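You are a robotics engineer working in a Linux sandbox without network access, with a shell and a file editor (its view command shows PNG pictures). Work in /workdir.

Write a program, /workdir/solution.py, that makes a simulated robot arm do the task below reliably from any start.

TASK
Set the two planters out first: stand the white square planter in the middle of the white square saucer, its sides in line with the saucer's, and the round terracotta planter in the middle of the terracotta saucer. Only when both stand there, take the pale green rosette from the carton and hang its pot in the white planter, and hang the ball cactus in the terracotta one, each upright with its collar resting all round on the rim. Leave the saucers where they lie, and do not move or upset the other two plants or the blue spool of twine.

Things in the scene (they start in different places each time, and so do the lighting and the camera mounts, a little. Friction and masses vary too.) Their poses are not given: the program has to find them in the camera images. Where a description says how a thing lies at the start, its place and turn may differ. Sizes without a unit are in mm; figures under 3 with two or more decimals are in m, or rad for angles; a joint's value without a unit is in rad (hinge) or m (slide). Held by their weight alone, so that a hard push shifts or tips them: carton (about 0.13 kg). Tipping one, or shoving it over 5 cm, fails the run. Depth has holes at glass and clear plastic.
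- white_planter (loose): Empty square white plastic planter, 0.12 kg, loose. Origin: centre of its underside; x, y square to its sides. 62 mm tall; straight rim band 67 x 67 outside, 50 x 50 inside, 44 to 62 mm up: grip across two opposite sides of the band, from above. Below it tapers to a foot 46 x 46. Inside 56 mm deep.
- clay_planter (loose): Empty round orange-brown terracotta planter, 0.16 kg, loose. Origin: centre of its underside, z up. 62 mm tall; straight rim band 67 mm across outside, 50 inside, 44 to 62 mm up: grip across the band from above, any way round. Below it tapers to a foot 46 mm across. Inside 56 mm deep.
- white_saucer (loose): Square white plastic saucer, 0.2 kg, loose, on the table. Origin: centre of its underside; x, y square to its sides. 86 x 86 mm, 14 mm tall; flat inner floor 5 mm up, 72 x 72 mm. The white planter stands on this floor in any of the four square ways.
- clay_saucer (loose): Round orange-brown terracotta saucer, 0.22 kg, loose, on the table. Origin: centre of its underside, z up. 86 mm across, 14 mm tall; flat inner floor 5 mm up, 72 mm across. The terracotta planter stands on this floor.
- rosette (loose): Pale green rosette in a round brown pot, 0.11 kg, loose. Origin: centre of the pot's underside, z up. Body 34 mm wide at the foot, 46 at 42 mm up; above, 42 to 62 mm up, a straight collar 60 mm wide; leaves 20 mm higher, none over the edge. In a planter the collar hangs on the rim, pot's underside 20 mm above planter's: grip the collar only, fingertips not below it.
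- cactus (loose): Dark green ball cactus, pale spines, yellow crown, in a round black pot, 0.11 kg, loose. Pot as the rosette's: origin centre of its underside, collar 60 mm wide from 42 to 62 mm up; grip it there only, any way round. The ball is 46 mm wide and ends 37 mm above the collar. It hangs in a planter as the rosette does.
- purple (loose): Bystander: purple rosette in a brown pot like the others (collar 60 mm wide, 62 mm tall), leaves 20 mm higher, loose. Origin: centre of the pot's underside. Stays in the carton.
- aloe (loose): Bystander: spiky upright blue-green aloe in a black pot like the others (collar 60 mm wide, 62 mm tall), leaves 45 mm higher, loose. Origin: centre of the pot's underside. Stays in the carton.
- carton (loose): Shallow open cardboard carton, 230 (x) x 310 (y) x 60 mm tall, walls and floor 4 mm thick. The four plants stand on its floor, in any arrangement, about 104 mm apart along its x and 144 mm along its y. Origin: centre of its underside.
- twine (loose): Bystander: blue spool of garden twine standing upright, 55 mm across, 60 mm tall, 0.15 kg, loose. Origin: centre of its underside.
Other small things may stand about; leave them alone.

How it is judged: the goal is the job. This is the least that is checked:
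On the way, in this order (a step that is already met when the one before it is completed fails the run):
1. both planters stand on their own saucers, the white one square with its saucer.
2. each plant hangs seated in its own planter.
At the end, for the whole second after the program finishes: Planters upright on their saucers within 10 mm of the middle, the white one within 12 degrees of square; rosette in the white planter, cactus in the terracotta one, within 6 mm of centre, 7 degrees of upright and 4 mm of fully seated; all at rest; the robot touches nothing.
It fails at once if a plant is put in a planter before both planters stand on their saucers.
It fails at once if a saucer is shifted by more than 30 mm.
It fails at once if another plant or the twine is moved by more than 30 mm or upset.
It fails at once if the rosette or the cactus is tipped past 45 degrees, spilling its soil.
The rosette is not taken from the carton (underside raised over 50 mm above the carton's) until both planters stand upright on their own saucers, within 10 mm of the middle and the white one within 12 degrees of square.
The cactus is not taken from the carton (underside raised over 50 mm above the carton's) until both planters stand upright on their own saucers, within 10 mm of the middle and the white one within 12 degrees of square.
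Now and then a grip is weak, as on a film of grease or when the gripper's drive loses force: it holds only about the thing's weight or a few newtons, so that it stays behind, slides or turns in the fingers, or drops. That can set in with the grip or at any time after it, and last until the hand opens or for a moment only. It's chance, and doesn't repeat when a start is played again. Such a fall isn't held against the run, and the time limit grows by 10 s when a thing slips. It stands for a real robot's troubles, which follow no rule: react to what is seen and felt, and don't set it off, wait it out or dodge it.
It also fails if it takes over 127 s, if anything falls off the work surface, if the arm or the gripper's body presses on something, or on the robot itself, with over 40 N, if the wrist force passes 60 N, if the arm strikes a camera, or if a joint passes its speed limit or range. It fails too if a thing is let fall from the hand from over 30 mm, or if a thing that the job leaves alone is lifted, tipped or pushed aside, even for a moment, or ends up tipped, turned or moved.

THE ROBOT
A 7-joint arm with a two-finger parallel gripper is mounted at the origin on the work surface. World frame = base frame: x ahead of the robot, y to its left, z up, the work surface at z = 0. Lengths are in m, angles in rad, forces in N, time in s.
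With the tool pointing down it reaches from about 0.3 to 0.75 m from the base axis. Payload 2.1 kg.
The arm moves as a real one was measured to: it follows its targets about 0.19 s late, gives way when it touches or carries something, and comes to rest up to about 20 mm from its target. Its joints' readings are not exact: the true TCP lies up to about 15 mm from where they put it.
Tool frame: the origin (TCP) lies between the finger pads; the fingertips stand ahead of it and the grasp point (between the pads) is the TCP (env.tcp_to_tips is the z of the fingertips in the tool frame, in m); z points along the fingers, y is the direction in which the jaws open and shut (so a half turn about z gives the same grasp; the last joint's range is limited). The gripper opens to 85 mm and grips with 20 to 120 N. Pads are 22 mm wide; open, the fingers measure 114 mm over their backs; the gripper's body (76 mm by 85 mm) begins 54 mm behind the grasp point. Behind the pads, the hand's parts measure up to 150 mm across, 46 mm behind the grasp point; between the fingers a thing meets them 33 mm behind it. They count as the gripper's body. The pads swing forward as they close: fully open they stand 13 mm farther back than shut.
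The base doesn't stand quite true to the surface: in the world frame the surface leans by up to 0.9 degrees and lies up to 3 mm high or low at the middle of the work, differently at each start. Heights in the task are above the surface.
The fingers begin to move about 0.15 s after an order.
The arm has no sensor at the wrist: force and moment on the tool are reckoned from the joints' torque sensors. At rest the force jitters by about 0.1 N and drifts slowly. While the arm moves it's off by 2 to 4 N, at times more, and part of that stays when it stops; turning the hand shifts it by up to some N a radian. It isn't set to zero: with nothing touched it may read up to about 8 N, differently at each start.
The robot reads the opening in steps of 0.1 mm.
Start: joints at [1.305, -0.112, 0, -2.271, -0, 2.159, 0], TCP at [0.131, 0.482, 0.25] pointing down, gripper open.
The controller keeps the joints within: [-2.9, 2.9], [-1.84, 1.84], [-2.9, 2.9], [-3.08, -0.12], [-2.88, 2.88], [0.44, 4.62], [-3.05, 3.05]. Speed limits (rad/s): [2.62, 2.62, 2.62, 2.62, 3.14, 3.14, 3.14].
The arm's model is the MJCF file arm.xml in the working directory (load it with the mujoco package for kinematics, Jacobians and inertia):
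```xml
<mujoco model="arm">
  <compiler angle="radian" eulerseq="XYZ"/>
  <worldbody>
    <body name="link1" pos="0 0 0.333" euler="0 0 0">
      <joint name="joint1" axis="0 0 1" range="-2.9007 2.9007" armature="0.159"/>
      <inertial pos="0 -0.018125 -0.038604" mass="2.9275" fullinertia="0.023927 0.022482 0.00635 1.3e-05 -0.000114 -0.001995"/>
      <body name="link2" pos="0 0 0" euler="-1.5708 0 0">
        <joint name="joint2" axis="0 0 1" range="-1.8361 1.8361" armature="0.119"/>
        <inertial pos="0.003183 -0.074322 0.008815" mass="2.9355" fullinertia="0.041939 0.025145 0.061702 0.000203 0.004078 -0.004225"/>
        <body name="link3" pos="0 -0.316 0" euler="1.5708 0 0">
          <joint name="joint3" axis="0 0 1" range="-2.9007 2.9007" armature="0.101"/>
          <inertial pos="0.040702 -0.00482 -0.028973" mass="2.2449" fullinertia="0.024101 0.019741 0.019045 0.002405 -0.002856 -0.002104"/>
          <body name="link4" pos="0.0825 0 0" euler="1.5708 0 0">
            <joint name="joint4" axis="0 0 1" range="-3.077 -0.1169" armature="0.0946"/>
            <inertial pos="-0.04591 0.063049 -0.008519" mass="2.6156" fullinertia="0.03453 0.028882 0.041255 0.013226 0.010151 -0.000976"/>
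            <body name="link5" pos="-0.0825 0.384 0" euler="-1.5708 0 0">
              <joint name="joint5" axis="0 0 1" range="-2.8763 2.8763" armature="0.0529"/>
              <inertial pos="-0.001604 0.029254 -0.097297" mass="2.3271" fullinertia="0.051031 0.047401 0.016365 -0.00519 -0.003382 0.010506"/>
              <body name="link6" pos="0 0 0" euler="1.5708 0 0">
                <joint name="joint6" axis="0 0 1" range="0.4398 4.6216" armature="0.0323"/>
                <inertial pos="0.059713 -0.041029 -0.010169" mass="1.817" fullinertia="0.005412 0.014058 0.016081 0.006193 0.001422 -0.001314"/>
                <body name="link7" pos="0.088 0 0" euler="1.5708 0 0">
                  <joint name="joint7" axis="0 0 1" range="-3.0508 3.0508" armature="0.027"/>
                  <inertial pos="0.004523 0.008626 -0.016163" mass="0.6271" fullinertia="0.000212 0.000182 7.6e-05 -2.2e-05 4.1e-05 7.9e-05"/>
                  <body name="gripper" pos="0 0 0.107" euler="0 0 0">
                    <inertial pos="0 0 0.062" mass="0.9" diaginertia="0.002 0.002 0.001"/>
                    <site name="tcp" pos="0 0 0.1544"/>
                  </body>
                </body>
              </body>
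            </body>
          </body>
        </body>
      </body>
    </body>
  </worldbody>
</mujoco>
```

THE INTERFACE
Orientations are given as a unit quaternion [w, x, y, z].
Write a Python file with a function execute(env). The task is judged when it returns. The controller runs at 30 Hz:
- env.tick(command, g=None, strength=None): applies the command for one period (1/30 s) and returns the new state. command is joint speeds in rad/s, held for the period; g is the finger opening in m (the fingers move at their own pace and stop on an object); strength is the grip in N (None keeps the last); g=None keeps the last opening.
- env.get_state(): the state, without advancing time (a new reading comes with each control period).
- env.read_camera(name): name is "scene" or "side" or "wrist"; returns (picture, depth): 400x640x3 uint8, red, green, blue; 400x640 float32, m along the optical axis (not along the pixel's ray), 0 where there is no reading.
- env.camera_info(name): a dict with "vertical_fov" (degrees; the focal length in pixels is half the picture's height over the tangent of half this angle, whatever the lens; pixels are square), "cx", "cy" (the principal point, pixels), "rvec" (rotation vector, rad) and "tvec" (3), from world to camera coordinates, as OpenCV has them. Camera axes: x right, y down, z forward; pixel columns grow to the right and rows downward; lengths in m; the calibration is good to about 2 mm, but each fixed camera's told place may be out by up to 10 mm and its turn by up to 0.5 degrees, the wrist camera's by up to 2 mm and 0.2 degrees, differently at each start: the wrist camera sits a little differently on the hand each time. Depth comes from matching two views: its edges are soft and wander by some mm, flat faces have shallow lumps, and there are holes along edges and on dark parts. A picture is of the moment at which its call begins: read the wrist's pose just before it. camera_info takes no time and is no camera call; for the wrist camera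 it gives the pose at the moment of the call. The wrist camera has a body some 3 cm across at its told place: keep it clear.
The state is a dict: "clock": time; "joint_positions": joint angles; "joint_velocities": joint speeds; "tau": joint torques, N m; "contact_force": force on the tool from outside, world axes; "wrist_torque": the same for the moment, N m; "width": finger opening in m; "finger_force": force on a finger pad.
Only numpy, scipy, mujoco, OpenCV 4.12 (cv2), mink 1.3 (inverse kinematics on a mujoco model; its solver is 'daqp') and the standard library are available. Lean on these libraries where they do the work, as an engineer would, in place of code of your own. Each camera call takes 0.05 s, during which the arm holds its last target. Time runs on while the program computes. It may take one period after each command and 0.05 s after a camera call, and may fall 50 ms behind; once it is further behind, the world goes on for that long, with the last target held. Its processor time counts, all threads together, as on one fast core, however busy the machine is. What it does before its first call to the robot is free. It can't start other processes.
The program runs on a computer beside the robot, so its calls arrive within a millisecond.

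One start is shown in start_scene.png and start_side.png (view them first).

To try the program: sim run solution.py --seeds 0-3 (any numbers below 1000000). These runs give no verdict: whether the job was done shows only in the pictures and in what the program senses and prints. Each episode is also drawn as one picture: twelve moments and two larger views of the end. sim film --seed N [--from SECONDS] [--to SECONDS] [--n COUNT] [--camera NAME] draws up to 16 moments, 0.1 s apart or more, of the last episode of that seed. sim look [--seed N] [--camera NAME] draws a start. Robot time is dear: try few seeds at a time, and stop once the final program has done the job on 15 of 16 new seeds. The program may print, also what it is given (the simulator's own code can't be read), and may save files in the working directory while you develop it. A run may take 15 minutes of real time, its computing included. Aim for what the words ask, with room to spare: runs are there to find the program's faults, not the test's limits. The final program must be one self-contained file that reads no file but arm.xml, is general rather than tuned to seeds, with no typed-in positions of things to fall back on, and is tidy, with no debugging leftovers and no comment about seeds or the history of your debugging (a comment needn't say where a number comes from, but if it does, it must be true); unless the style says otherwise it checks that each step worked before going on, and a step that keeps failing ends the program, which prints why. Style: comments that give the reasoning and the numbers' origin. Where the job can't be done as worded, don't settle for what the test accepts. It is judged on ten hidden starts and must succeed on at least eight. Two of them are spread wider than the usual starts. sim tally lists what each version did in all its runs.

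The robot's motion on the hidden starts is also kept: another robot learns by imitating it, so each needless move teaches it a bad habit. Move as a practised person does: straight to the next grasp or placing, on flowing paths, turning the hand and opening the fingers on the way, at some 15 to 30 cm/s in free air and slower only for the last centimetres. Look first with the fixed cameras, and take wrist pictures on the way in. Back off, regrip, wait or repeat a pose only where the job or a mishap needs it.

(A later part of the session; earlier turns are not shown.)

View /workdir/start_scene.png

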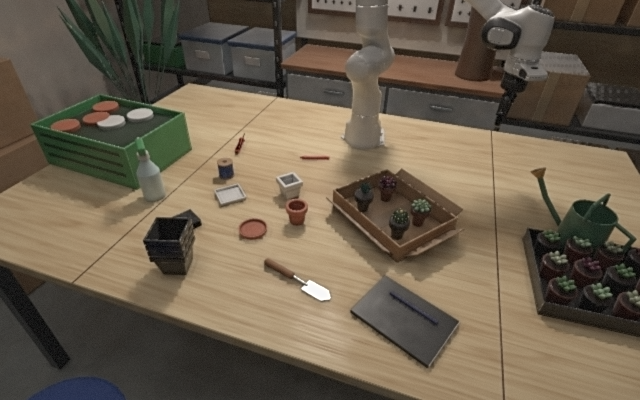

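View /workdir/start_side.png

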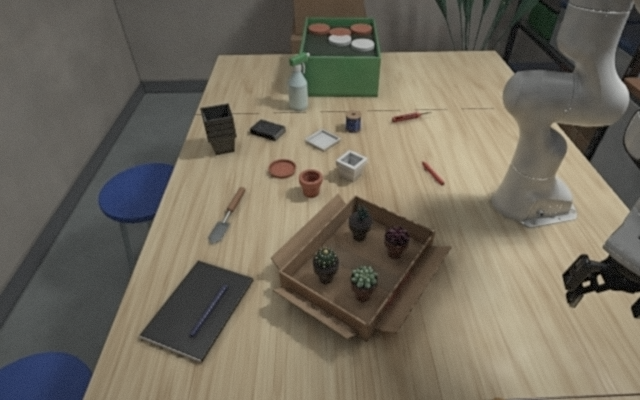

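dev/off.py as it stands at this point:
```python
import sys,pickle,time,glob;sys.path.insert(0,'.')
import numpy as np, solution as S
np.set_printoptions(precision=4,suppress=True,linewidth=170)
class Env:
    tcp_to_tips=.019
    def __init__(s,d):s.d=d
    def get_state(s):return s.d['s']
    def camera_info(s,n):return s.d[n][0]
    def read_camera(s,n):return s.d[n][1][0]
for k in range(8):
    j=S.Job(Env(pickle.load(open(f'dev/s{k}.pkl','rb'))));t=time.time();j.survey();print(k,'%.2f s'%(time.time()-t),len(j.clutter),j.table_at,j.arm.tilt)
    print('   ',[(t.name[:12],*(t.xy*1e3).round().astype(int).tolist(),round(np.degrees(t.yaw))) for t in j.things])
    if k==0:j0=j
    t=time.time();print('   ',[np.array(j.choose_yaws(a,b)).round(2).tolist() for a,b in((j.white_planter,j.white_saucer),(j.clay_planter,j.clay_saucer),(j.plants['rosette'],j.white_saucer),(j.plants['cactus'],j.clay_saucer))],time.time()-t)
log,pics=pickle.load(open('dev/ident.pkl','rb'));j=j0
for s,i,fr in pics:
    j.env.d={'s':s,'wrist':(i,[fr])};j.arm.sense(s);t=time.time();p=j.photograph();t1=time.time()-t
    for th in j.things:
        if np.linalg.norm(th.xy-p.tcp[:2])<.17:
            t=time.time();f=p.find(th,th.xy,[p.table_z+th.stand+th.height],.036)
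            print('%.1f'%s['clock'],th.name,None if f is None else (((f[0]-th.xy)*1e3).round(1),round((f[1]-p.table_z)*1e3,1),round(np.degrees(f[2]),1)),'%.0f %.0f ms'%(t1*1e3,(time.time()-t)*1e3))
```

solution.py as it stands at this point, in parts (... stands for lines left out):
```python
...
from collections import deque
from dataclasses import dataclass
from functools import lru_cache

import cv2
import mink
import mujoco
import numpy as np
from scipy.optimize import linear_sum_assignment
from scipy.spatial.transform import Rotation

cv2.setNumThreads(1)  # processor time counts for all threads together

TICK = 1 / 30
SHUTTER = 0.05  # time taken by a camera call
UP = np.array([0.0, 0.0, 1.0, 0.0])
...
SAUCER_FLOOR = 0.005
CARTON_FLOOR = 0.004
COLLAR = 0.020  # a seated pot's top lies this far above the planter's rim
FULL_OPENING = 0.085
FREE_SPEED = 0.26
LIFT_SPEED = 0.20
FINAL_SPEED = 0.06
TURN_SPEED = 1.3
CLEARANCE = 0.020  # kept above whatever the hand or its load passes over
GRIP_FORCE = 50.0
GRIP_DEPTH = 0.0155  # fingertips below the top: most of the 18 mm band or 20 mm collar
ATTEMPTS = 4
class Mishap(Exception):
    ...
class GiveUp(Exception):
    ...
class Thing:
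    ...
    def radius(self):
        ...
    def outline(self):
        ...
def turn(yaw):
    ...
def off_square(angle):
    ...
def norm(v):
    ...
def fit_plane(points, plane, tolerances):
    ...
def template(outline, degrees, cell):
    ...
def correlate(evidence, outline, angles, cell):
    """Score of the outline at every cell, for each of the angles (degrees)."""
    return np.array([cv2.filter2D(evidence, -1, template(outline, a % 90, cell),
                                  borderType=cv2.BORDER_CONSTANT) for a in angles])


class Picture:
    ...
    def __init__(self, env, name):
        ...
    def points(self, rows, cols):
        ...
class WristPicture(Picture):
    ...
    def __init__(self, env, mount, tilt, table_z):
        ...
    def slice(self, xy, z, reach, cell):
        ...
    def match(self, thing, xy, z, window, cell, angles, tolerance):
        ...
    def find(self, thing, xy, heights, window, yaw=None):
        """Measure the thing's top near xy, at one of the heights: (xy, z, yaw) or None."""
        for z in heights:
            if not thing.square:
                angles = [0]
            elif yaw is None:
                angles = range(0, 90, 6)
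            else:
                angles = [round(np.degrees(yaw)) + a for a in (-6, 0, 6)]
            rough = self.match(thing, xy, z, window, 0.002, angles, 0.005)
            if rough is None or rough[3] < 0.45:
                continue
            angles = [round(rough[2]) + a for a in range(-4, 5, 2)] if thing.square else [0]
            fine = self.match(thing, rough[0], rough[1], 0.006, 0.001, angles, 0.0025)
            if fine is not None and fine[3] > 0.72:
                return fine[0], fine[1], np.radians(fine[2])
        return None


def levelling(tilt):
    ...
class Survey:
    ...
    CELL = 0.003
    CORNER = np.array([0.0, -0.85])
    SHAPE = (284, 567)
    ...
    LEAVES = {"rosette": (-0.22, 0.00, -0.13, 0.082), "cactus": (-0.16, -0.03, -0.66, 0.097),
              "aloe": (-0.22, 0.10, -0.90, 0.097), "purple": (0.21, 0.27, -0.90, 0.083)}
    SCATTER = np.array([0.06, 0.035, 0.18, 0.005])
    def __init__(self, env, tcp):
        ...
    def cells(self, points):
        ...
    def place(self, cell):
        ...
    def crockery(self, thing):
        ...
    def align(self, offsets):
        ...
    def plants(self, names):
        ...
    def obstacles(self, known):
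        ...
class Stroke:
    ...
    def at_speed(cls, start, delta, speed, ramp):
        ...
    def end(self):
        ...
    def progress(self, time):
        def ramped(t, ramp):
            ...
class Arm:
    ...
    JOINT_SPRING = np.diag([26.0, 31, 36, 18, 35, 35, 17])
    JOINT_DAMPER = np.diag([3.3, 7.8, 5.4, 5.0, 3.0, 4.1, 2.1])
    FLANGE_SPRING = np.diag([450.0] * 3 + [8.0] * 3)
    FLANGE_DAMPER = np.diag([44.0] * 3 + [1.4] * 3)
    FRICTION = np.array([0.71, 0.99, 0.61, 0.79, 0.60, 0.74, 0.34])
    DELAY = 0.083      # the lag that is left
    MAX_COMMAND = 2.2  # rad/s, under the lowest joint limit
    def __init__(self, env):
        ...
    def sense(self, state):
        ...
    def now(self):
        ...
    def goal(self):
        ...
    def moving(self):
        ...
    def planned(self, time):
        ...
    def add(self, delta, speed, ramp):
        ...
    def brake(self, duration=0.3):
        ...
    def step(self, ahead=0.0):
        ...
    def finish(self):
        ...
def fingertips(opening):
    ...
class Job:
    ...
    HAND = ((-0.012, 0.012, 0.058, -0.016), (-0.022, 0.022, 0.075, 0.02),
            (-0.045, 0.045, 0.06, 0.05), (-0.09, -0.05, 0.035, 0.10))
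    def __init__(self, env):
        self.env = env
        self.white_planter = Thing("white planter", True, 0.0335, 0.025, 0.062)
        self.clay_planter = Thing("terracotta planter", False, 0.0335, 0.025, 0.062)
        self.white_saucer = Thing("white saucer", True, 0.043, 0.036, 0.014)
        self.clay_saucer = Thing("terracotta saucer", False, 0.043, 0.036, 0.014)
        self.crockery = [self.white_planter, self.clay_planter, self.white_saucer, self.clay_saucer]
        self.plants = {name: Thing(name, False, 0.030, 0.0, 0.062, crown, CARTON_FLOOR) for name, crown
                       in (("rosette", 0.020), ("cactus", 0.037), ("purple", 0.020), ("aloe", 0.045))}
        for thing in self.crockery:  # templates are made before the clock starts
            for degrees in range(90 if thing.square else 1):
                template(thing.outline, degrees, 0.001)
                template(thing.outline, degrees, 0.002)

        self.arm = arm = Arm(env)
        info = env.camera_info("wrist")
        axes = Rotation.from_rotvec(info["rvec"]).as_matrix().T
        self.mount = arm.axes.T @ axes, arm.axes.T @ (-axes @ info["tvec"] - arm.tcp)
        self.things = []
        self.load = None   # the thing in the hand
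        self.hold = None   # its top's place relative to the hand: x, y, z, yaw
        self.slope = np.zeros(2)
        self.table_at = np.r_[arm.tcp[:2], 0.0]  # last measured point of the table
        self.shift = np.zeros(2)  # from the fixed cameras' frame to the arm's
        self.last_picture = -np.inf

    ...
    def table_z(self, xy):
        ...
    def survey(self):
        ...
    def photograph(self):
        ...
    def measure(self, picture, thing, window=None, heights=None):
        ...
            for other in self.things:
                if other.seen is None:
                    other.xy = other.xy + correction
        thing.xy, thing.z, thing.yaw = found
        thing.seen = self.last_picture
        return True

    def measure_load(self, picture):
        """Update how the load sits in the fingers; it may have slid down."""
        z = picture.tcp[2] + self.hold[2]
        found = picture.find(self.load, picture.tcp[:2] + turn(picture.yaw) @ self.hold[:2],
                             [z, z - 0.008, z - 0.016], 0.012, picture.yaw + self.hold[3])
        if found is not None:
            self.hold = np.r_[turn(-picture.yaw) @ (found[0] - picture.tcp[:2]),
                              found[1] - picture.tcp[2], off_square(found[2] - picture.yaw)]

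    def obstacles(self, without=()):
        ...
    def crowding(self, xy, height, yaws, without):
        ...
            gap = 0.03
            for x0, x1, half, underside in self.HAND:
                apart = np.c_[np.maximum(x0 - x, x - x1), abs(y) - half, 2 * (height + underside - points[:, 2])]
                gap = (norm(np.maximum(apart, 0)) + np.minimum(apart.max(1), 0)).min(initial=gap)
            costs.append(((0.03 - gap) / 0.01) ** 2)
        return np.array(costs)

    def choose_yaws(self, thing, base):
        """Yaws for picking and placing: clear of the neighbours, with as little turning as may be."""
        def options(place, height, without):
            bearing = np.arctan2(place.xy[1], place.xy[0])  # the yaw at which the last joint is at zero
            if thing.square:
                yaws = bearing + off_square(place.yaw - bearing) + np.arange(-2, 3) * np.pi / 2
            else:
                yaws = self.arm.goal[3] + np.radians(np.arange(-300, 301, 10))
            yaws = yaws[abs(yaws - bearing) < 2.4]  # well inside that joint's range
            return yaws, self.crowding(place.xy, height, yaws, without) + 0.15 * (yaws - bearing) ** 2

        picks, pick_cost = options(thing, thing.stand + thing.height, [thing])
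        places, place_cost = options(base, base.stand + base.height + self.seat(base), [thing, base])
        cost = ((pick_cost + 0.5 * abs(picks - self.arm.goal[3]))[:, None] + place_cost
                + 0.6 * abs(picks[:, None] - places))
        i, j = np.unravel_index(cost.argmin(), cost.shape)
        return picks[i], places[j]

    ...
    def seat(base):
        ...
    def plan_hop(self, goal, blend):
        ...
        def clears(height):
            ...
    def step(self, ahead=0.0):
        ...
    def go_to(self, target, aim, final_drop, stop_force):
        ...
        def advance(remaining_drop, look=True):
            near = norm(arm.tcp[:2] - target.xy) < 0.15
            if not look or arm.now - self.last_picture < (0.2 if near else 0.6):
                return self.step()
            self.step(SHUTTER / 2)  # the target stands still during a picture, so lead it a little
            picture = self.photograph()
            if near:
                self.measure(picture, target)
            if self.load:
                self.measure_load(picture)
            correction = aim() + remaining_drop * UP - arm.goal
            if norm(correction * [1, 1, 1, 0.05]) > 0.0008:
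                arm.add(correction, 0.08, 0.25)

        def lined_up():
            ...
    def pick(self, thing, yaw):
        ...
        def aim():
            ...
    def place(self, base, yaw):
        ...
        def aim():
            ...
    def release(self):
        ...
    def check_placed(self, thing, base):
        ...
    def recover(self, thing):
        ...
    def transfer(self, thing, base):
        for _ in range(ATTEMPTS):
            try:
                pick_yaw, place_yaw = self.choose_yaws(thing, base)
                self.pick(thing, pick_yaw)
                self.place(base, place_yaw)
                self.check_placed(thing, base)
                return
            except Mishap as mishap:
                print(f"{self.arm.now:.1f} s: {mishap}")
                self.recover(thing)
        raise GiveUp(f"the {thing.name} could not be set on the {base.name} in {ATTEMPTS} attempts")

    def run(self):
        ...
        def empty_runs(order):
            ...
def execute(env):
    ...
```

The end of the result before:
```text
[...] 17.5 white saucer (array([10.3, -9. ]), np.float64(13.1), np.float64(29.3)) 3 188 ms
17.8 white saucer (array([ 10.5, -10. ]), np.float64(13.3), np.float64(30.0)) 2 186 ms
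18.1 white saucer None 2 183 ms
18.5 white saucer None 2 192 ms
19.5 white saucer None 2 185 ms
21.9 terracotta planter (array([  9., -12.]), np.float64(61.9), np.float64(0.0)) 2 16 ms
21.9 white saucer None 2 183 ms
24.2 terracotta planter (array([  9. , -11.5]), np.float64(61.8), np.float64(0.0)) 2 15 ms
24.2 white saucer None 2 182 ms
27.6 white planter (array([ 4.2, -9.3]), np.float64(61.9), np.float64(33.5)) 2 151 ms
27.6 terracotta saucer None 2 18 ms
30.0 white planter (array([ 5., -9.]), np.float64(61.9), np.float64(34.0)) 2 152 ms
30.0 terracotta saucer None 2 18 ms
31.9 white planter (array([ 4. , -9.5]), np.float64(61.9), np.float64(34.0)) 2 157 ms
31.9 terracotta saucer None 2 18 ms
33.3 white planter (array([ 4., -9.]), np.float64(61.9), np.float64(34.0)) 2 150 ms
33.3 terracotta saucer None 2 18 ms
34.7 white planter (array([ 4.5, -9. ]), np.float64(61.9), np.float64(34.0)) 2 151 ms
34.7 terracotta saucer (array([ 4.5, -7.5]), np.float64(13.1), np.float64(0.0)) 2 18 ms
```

```bash
cd /workdir; cat > dev/t.py <<'E'
import sys,pickle,time;sys.path.insert(0,'.')
import numpy as np, solution as S,cv2
from scipy import fft
for N,n in((160,101),(110,71),(70,51),(60,49)):
    e=np.random.rand(N,N).astype('f');k=np.random.rand(n,n).astype('f')
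    for nm,f in(('mt',lambda:cv2.matchTemplate(e,k,cv2.TM_CCORR)),('f2',lambda:cv2.filter2D(e,-1,k)),('fft',lambda:fft.irfft2(fft.rfft2(e)*fft.rfft2(k,e.shape)))):
        t=time.time();[f() for _ in range(20)];print(N,nm,(time.time()-t)*50)
exec(open('dev/off.py').read().split('for k in')[0])
j=S.Job(Env(pickle.load(open(f'dev/s0.pkl','rb'))));j.survey()
log,pics=pickle.load(open('dev/ident.pkl','rb'));o=[]
for s,i,fr in pics[9:16]:
    j.env.d={'s':s,'wrist':(i,[fr])};j.arm.sense(s);p=j.photograph();p=j.photograph();th=j.white_saucer
    r=p.match(th,th.xy,p.table_z+.014,.036,.002,range(0,90,6),.005);print(r)
    if r:print('  ',p.match(th,r[0],r[1],.006,.001,range(26,35,2),.0025))
    o.append(cv2.applyColorMap(np.clip(128+p.slice(th.xy,p.table_z+.014,.08,.001)*8000,0,255).astype(np.uint8),cv2.COLORMAP_TURBO))
cv2.imwrite('dev/d.png',cv2.resize(np.hstack(o[:4]),None,fx=3,fy=3,interpolation=0))
E
OMP_NUM_THREADS=1 python dev/t.py
```

View /workdir/dev/d.png

```text
160 mt 6.4179182052612305
160 f2 11.715900897979736
160 fft 0.34481287002563477
110 mt 4.580342769622803
110 f2 7.405364513397217
110 fft 0.22618770599365234
70 mt 2.9582977294921875
70 f2 4.79511022567749
70 fft 0.11352300643920898
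60 mt 2.4841904640197754
60 f2 4.270279407501221
60 fft 0.09347200393676758
(array([ 0.5995, -0.216 ]), np.float64(0.02270143197391638), np.float64(30.0), np.float32(0.89948344))
   (array([ 0.5998, -0.217 ]), np.float64(0.023026616531738795), np.float64(29.333333333333332), np.float32(0.7685465))
(array([ 0.5995, -0.218 ]), np.float64(0.022759667252729664), np.float64(30.0), np.float32(0.82537675))
   (array([ 0.6  , -0.218]), np.float64(0.023031652029522915), np.float64(30.0), np.float32(0.72730994))
(array([ 0.5995, -0.218 ]), np.float64(0.0228372902585932), np.float64(30.0), np.float32(0.7950961))
   (array([ 0.5995, -0.219 ]), np.float64(0.02303282905407903), np.float64(29.0), np.float32(0.704139))
(array([ 0.5982, -0.2193]), np.float64(0.02269997073552556), np.float64(30.0), np.float32(0.7420074))
   (array([ 0.5997, -0.2193]), np.float64(0.023015583995608428), np.float64(29.0), np.float32(0.6816322))
(array([ 0.5975, -0.22  ]), np.float64(0.022678949900130023), np.float64(30.0), np.float32(0.7438945))
   (array([ 0.5995, -0.2195]), np.float64(0.0230090669419289), np.float64(29.0), np.float32(0.6734344))
(array([ 0.5995, -0.218 ]), np.float64(0.024544710490031204), np.float64(30.0), np.float32(0.77658063))
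   (array([ 0.5993, -0.2188]), np.float64(0.02484249157985488), np.float64(29.0), np.float32(0.6685415))
(array([ 0.6008, -0.2173]), np.float64(0.02460250122424241), np.float64(30.0), np.float32(0.73191977))
   (array([ 0.6008, -0.2177]), np.float64(0.024785266110041775), np.float64(29.0), np.float32(0.6327162))
```

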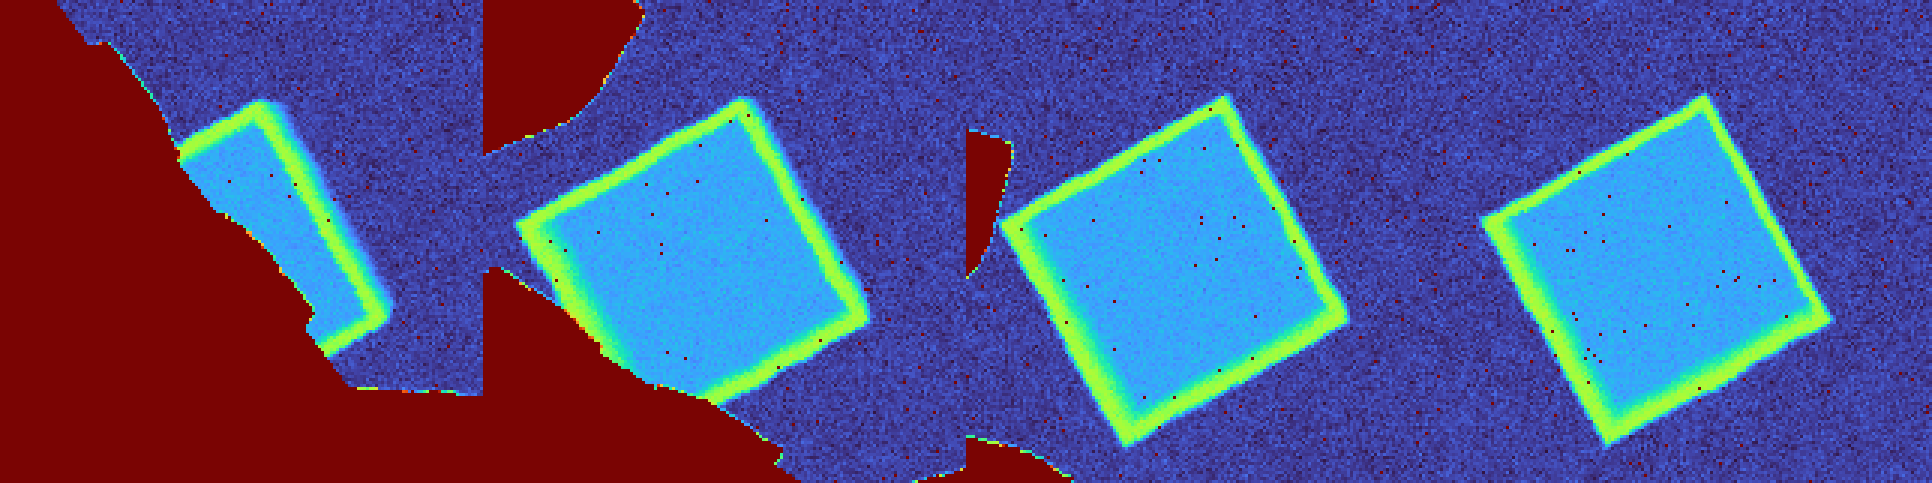

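```bash
cd /workdir; python - <<'E'
s=open('solution.py').read()
s=s.replace('''    return np.array([cv2.filter2D(evidence, -1, template(outline, a % 90, cell),
                                  borderType=cv2.BORDER_CONSTANT) for a in angles])
''','''    shapes = np.array([template(outline, a % 90, cell) for a in angles])  # symmetric, so convolving will do
    m = shapes.shape[1] // 2
    return fftconvolve(evidence[None], shapes, axes=(1, 2))[:, m:-m, m:-m]
''')
s=s.replace("from scipy.spatial","from scipy.signal import fftconvolve\nfrom scipy.spatial")
s=s.replace("0.043, 0.036, 0.014","0.043, 0.0385, 0.014")
s=s.replace("        self.white_saucer =","        # The saucers' walls slope inside: the wrist camera shows rims about 4.5 mm wide.\n        self.white_saucer =")
s=s.replace("fine[3] > 0.72","fine[3] > 0.68")
open('solution.py','w').write(s)
E
OMP_NUM_THREADS=1 python dev/off.py | grep -v '^    '
cat > dev/shim.py <<'E'

# ---- dev logging
import pickle as _pk, os as _os
_exec=execute
class _Env:
    def __init__(s,e): s.e=e;s.tcp_to_tips=e.tcp_to_tips;s.log=[];s.pics=[];s.job=None;s.ev=[]
    def get_state(s): return s.e.get_state()
    def camera_info(s,n): s.i=s.e.camera_info(n);return s.i
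    def read_camera(s,n):
        t=s.e.get_state()['clock'];r=s.e.read_camera(n);s.pics.append((t,n,s.i,r));return r
    def tick(s,c,g=None,f=None):
        r=s.e.tick(c,g,f);a=s.job.arm
        s.log.append((r,c.copy(),g,a.history[-1][0],a.ik.data.site_xpos[0].copy(),a.tcp.copy(),s.job.load and s.job.load.name));return r
def execute(env):
    e=_Env(env);ji=Job.__init__
    def init(s,en): e.job=s;ji(s,en)
    Job.__init__=init
    def wrap(cls,n,f):
        o=getattr(cls,n)
        def w(s,*a,**k):
            t=env.get_state()['clock'];r=o(s,*a,**k);e.ev.append('%.2f %s %s'%(t,n,f(s,a,r)));return r
        setattr(cls,n,w)
    mm=lambda v:np.round(np.array(v,float)*1e3,1).tolist()
    wrap(Job,'measure',lambda s,a,r:(a[1].name,r,mm([*a[1].xy,a[1].z]),round(float(np.degrees(a[1].yaw)),1),'tcp',mm(a[0].tcp),'tab',mm([a[0].table_z,*a[0].tilt])))
    wrap(Job,'measure_load',lambda s,a,r:(mm(s.hold),r))
    wrap(Job,'go_to',lambda s,a,r:(a[0].name,'end %.2f'%s.arm.now,'short',mm(r),'err',mm(s.arm.tcp-s.arm.goal[:3])))
    wrap(Job,'choose_yaws',lambda s,a,r:np.round(r,2))
    wrap(Job,'survey',lambda s,a,r:[(t.name,mm(t.xy)) for t in s.things])
    cp=Job.check_placed
    def chk(s,t,b):
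        cp(s,t,b);print('  %.1f %s off %.1f high %.1f askew %.1f'%(s.arm.now,t.name,norm(t.xy-b.xy)*1e3,(t.z-b.z-s.seat(b))*1e3,t.square*np.degrees(off_square(t.yaw-b.yaw))))
    Job.check_placed=chk
    try:_exec(e)
    finally:
        n='%06d'%(abs(e.pics[0][2]['rvec'][0])*1e8%1e6);print('log',n)
        _pk.dump((e.log,e.pics,e.ev),open('dev/run_%s.pkl'%n,'wb'))
E
cat > go.sh <<'E'
cat solution.py dev/shim.py > logged.py; sim run logged.py --seeds $1
E
time sh go.sh 0
```

```text
0 1.12 s 1271 [0.1307 0.48   0.0144] [0.0232 0.0286]
1 0.93 s 1280 [0.1307 0.48   0.0117] [0.0092 0.0204]
2 0.51 s 1267 [0.1307 0.48   0.0092] [0.022  0.0312]
3 0.58 s 1273 [0.1307 0.48   0.0019] [0.0373 0.0251]
4 0.47 s 1282 [0.1307 0.48   0.0097] [0.0128 0.0187]
5 0.70 s 1294 [0.1307 0.48   0.0117] [0.0202 0.0332]
6 0.55 s 1324 [0.1307 0.48   0.0164] [0.0114 0.0237]
7 0.53 s 1358 [0.1307 0.48   0.0118] [0.0277 0.0348]
2.8 rosette (array([ 6.7, -5.7]), np.float64(62.3), np.float64(0.0)) 2 5 ms
2.8 cactus (array([ 7.3, -6.7]), np.float64(63.8), np.float64(0.0)) 2 4 ms
2.8 purple (array([ 9.5, -5.5]), np.float64(62.7), np.float64(0.0)) 2 4 ms
2.8 aloe (array([11.2,  0.2]), np.float64(63.4), np.float64(0.0)) 2 3 ms
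4.7 rosette (array([ 7. , -3.5]), np.float64(61.9), np.float64(0.0)) 2 3 ms
4.7 cactus (array([ 7.5, -5.5]), np.float64(63.7), np.float64(0.0)) 2 3 ms
4.7 purple (array([ 8.7, -4.3]), np.float64(62.3), np.float64(0.0)) 2 2 ms
4.7 aloe (array([12.5,  1.5]), np.float64(63.3), np.float64(0.0)) 2 2 ms
7.1 rosette None 2 1 ms
7.1 cactus (array([10.2, -6.2]), np.float64(62.6), np.float64(0.0)) 2 4 ms
7.1 purple None 2 1 ms
7.1 aloe (array([15.2,  1.4]), np.float64(62.5), np.float64(0.0)) 2 3 ms
17.5 white saucer (array([ 11., -10.]), np.float64(13.4), np.float64(30.0)) 2 17 ms
17.8 white saucer (array([ 10., -10.]), np.float64(13.5), np.float64(30.0)) 2 20 ms
18.1 white saucer (array([ 10., -11.]), np.float64(13.5), np.float64(29.0)) 2 17 ms
18.5 white saucer (array([  9.3, -11.3]), np.float64(13.6), np.float64(29.3)) 3 24 ms
19.5 white saucer (array([  9., -11.]), np.float64(13.6), np.float64(29.0)) 3 24 ms
21.9 terracotta planter (array([  9., -12.]), np.float64(61.9), np.float64(0.0)) 3 5 ms
21.9 white saucer (array([  9.5, -10. ]), np.float64(13.6), np.float64(29.0)) 3 23 ms
24.2 terracotta planter (array([  9. , -11.5]), np.float64(61.8), np.float64(0.0)) 3 5 ms
24.2 white saucer (array([ 10., -10.]), np.float64(13.6), np.float64(29.0)) 3 23 ms
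27.6 white planter (array([ 4.2, -9.3]), np.float64(61.9), np.float64(33.5)) 3 18 ms
27.6 terracotta saucer (array([ 5.5, -8. ]), np.float64(13.4), np.float64(0.0)) 3 5 ms
30.0 white planter (array([ 5., -9.]), np.float64(61.9), np.float64(34.0)) 3 12 ms
30.0 terracotta saucer (array([ 7., -8.]), np.float64(13.5), np.float64(0.0)) 3 4 ms
31.9 white planter (array([ 4. , -9.5]), np.float64(61.9), np.float64(34.0)) 2 11 ms
31.9 terracotta saucer (array([ 6. , -7.5]), np.float64(13.4), np.float64(0.0)) 2 4 ms
33.3 white planter (array([ 4., -9.]), np.float64(61.9), np.float64(34.0)) 3 14 ms
33.3 terracotta saucer (array([ 6.5, -7. ]), np.float64(13.2), np.float64(0.0)) 3 6 ms
34.7 white planter (array([ 4.5, -9. ]), np.float64(61.9), np.float64(34.0)) 3 13 ms
34.7 terracotta saucer (array([ 6., -8.]), np.float64(13.3), np.float64(0.0)) 3 5 ms
seed 0: stopped at 34.03 s: the program stopped with an error, or used up its computing time (34.03 s, 0.43 s of it while the program computed)
  peaks (forces smoothed over 0.04 s; joint_speed as a share of its limit): {'wrist_N': 11.33, 'joint_speed': 0.46}
  printed:
    Traceback (most recent call last):
      File "/workdir/logged.py", line 884, in execute
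        _pk.dump((e.log,e.pics,e.ev),open('dev/run_%s.pkl'%n,'wb'))
        ~~~~~~~~^^^^^^^^^^^^^^^^^^^^^^^^^^^^^^^^^^^^^^^^^^^^^^^^^^^
    OSError: [Errno 27] File too large
      9.2 terracotta planter off 1.4 high 0.3 askew 0.0
      14.7 white planter off 0.7 high 0.2 askew 0.0
      22.8 rosette off 1.8 high 0.5 askew -0.0
      33.3 cactus off 1.7 high 0.6 askew 0.0
    Done: both plants hang in their planters.
    log 341956
seed 0 drawn, picture: /workdir/pics/film_10_0.png
1 run

real	1m45.277s
user	0m0.037s
sys	0m0.014s
```

View /workdir/pics/film_10_0.png

```bash
cd /workdir; ls -la dev/run*; rm dev/run*; df -h . | tail -1; python - <<'E'
s=open('dev/shim.py').read()
s=s.replace("_pk.dump((e.log,e.pics,e.ev),open('dev/run_%s.pkl'%n,'wb'))","""_pk.dump((e.log,e.ev),open('dev/run_%s.pkl'%n,'wb'))
        P=[(t,c,i,cv2.imencode('.jpg',r[0],[1,97 if c!='wrist' else 85])[1],cv2.imencode('.png',(r[1]*(2500 if c=='wrist' else 5000)).clip(0,65535).round().astype(np.uint16))[1]) for t,c,i,r in e.pics]
        for k in range(0,len(P),60): _pk.dump(P[k:k+60],open('dev/pic_%s_%d.pkl'%(n,k//60),'wb'))""")
open('dev/shim.py','w').write(s)
E
```

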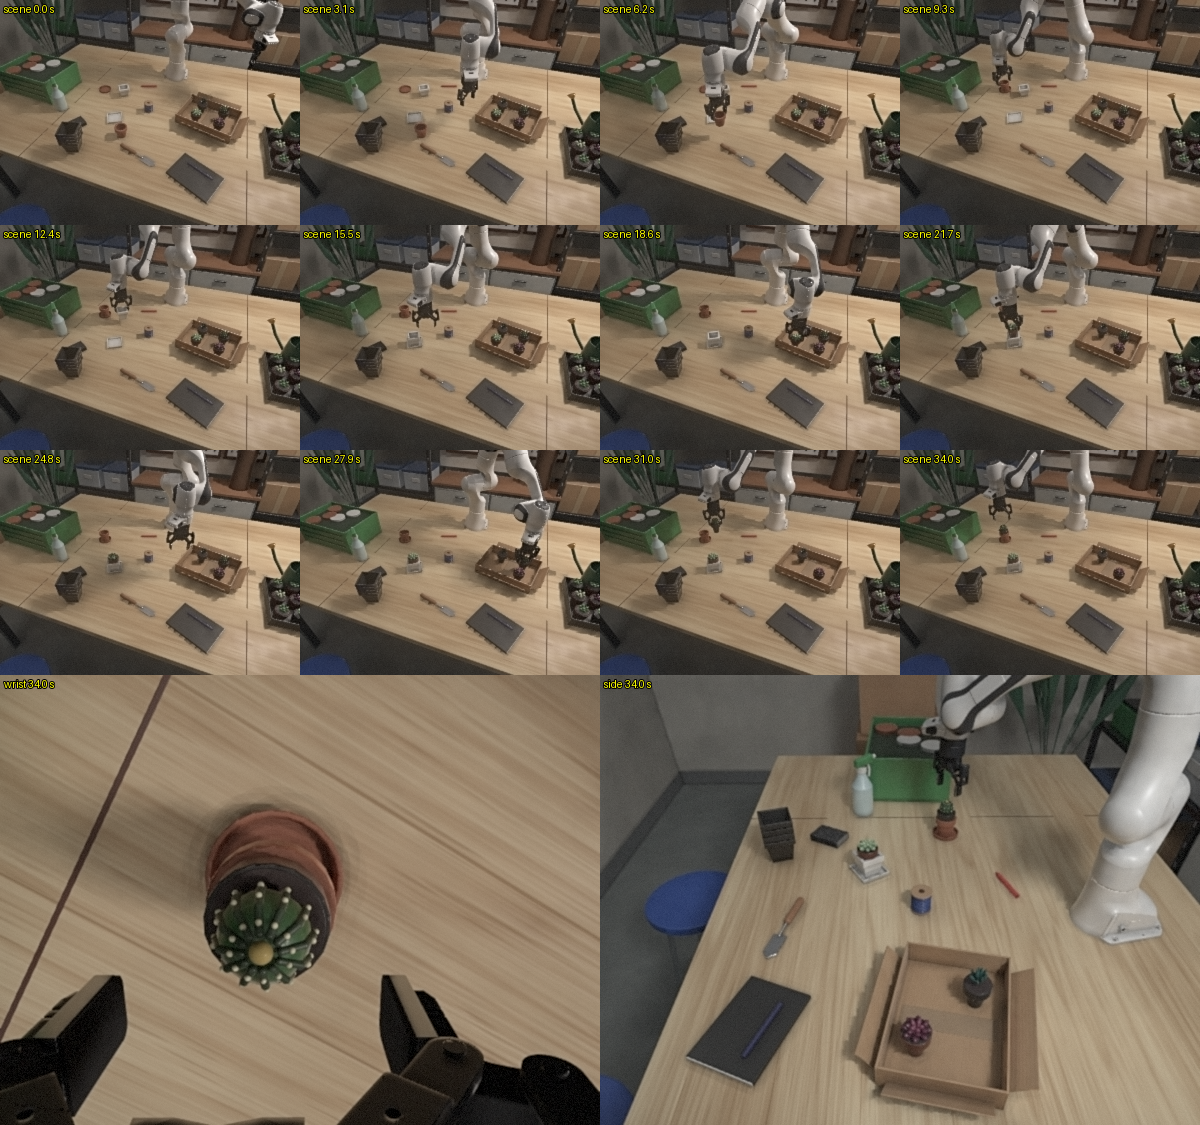

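```text
-rw-r--r-- 1 agent agent 67108864 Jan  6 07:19 dev/run_341956.pkl
/dev/vda        252G  2.1G   80G   3% /
```

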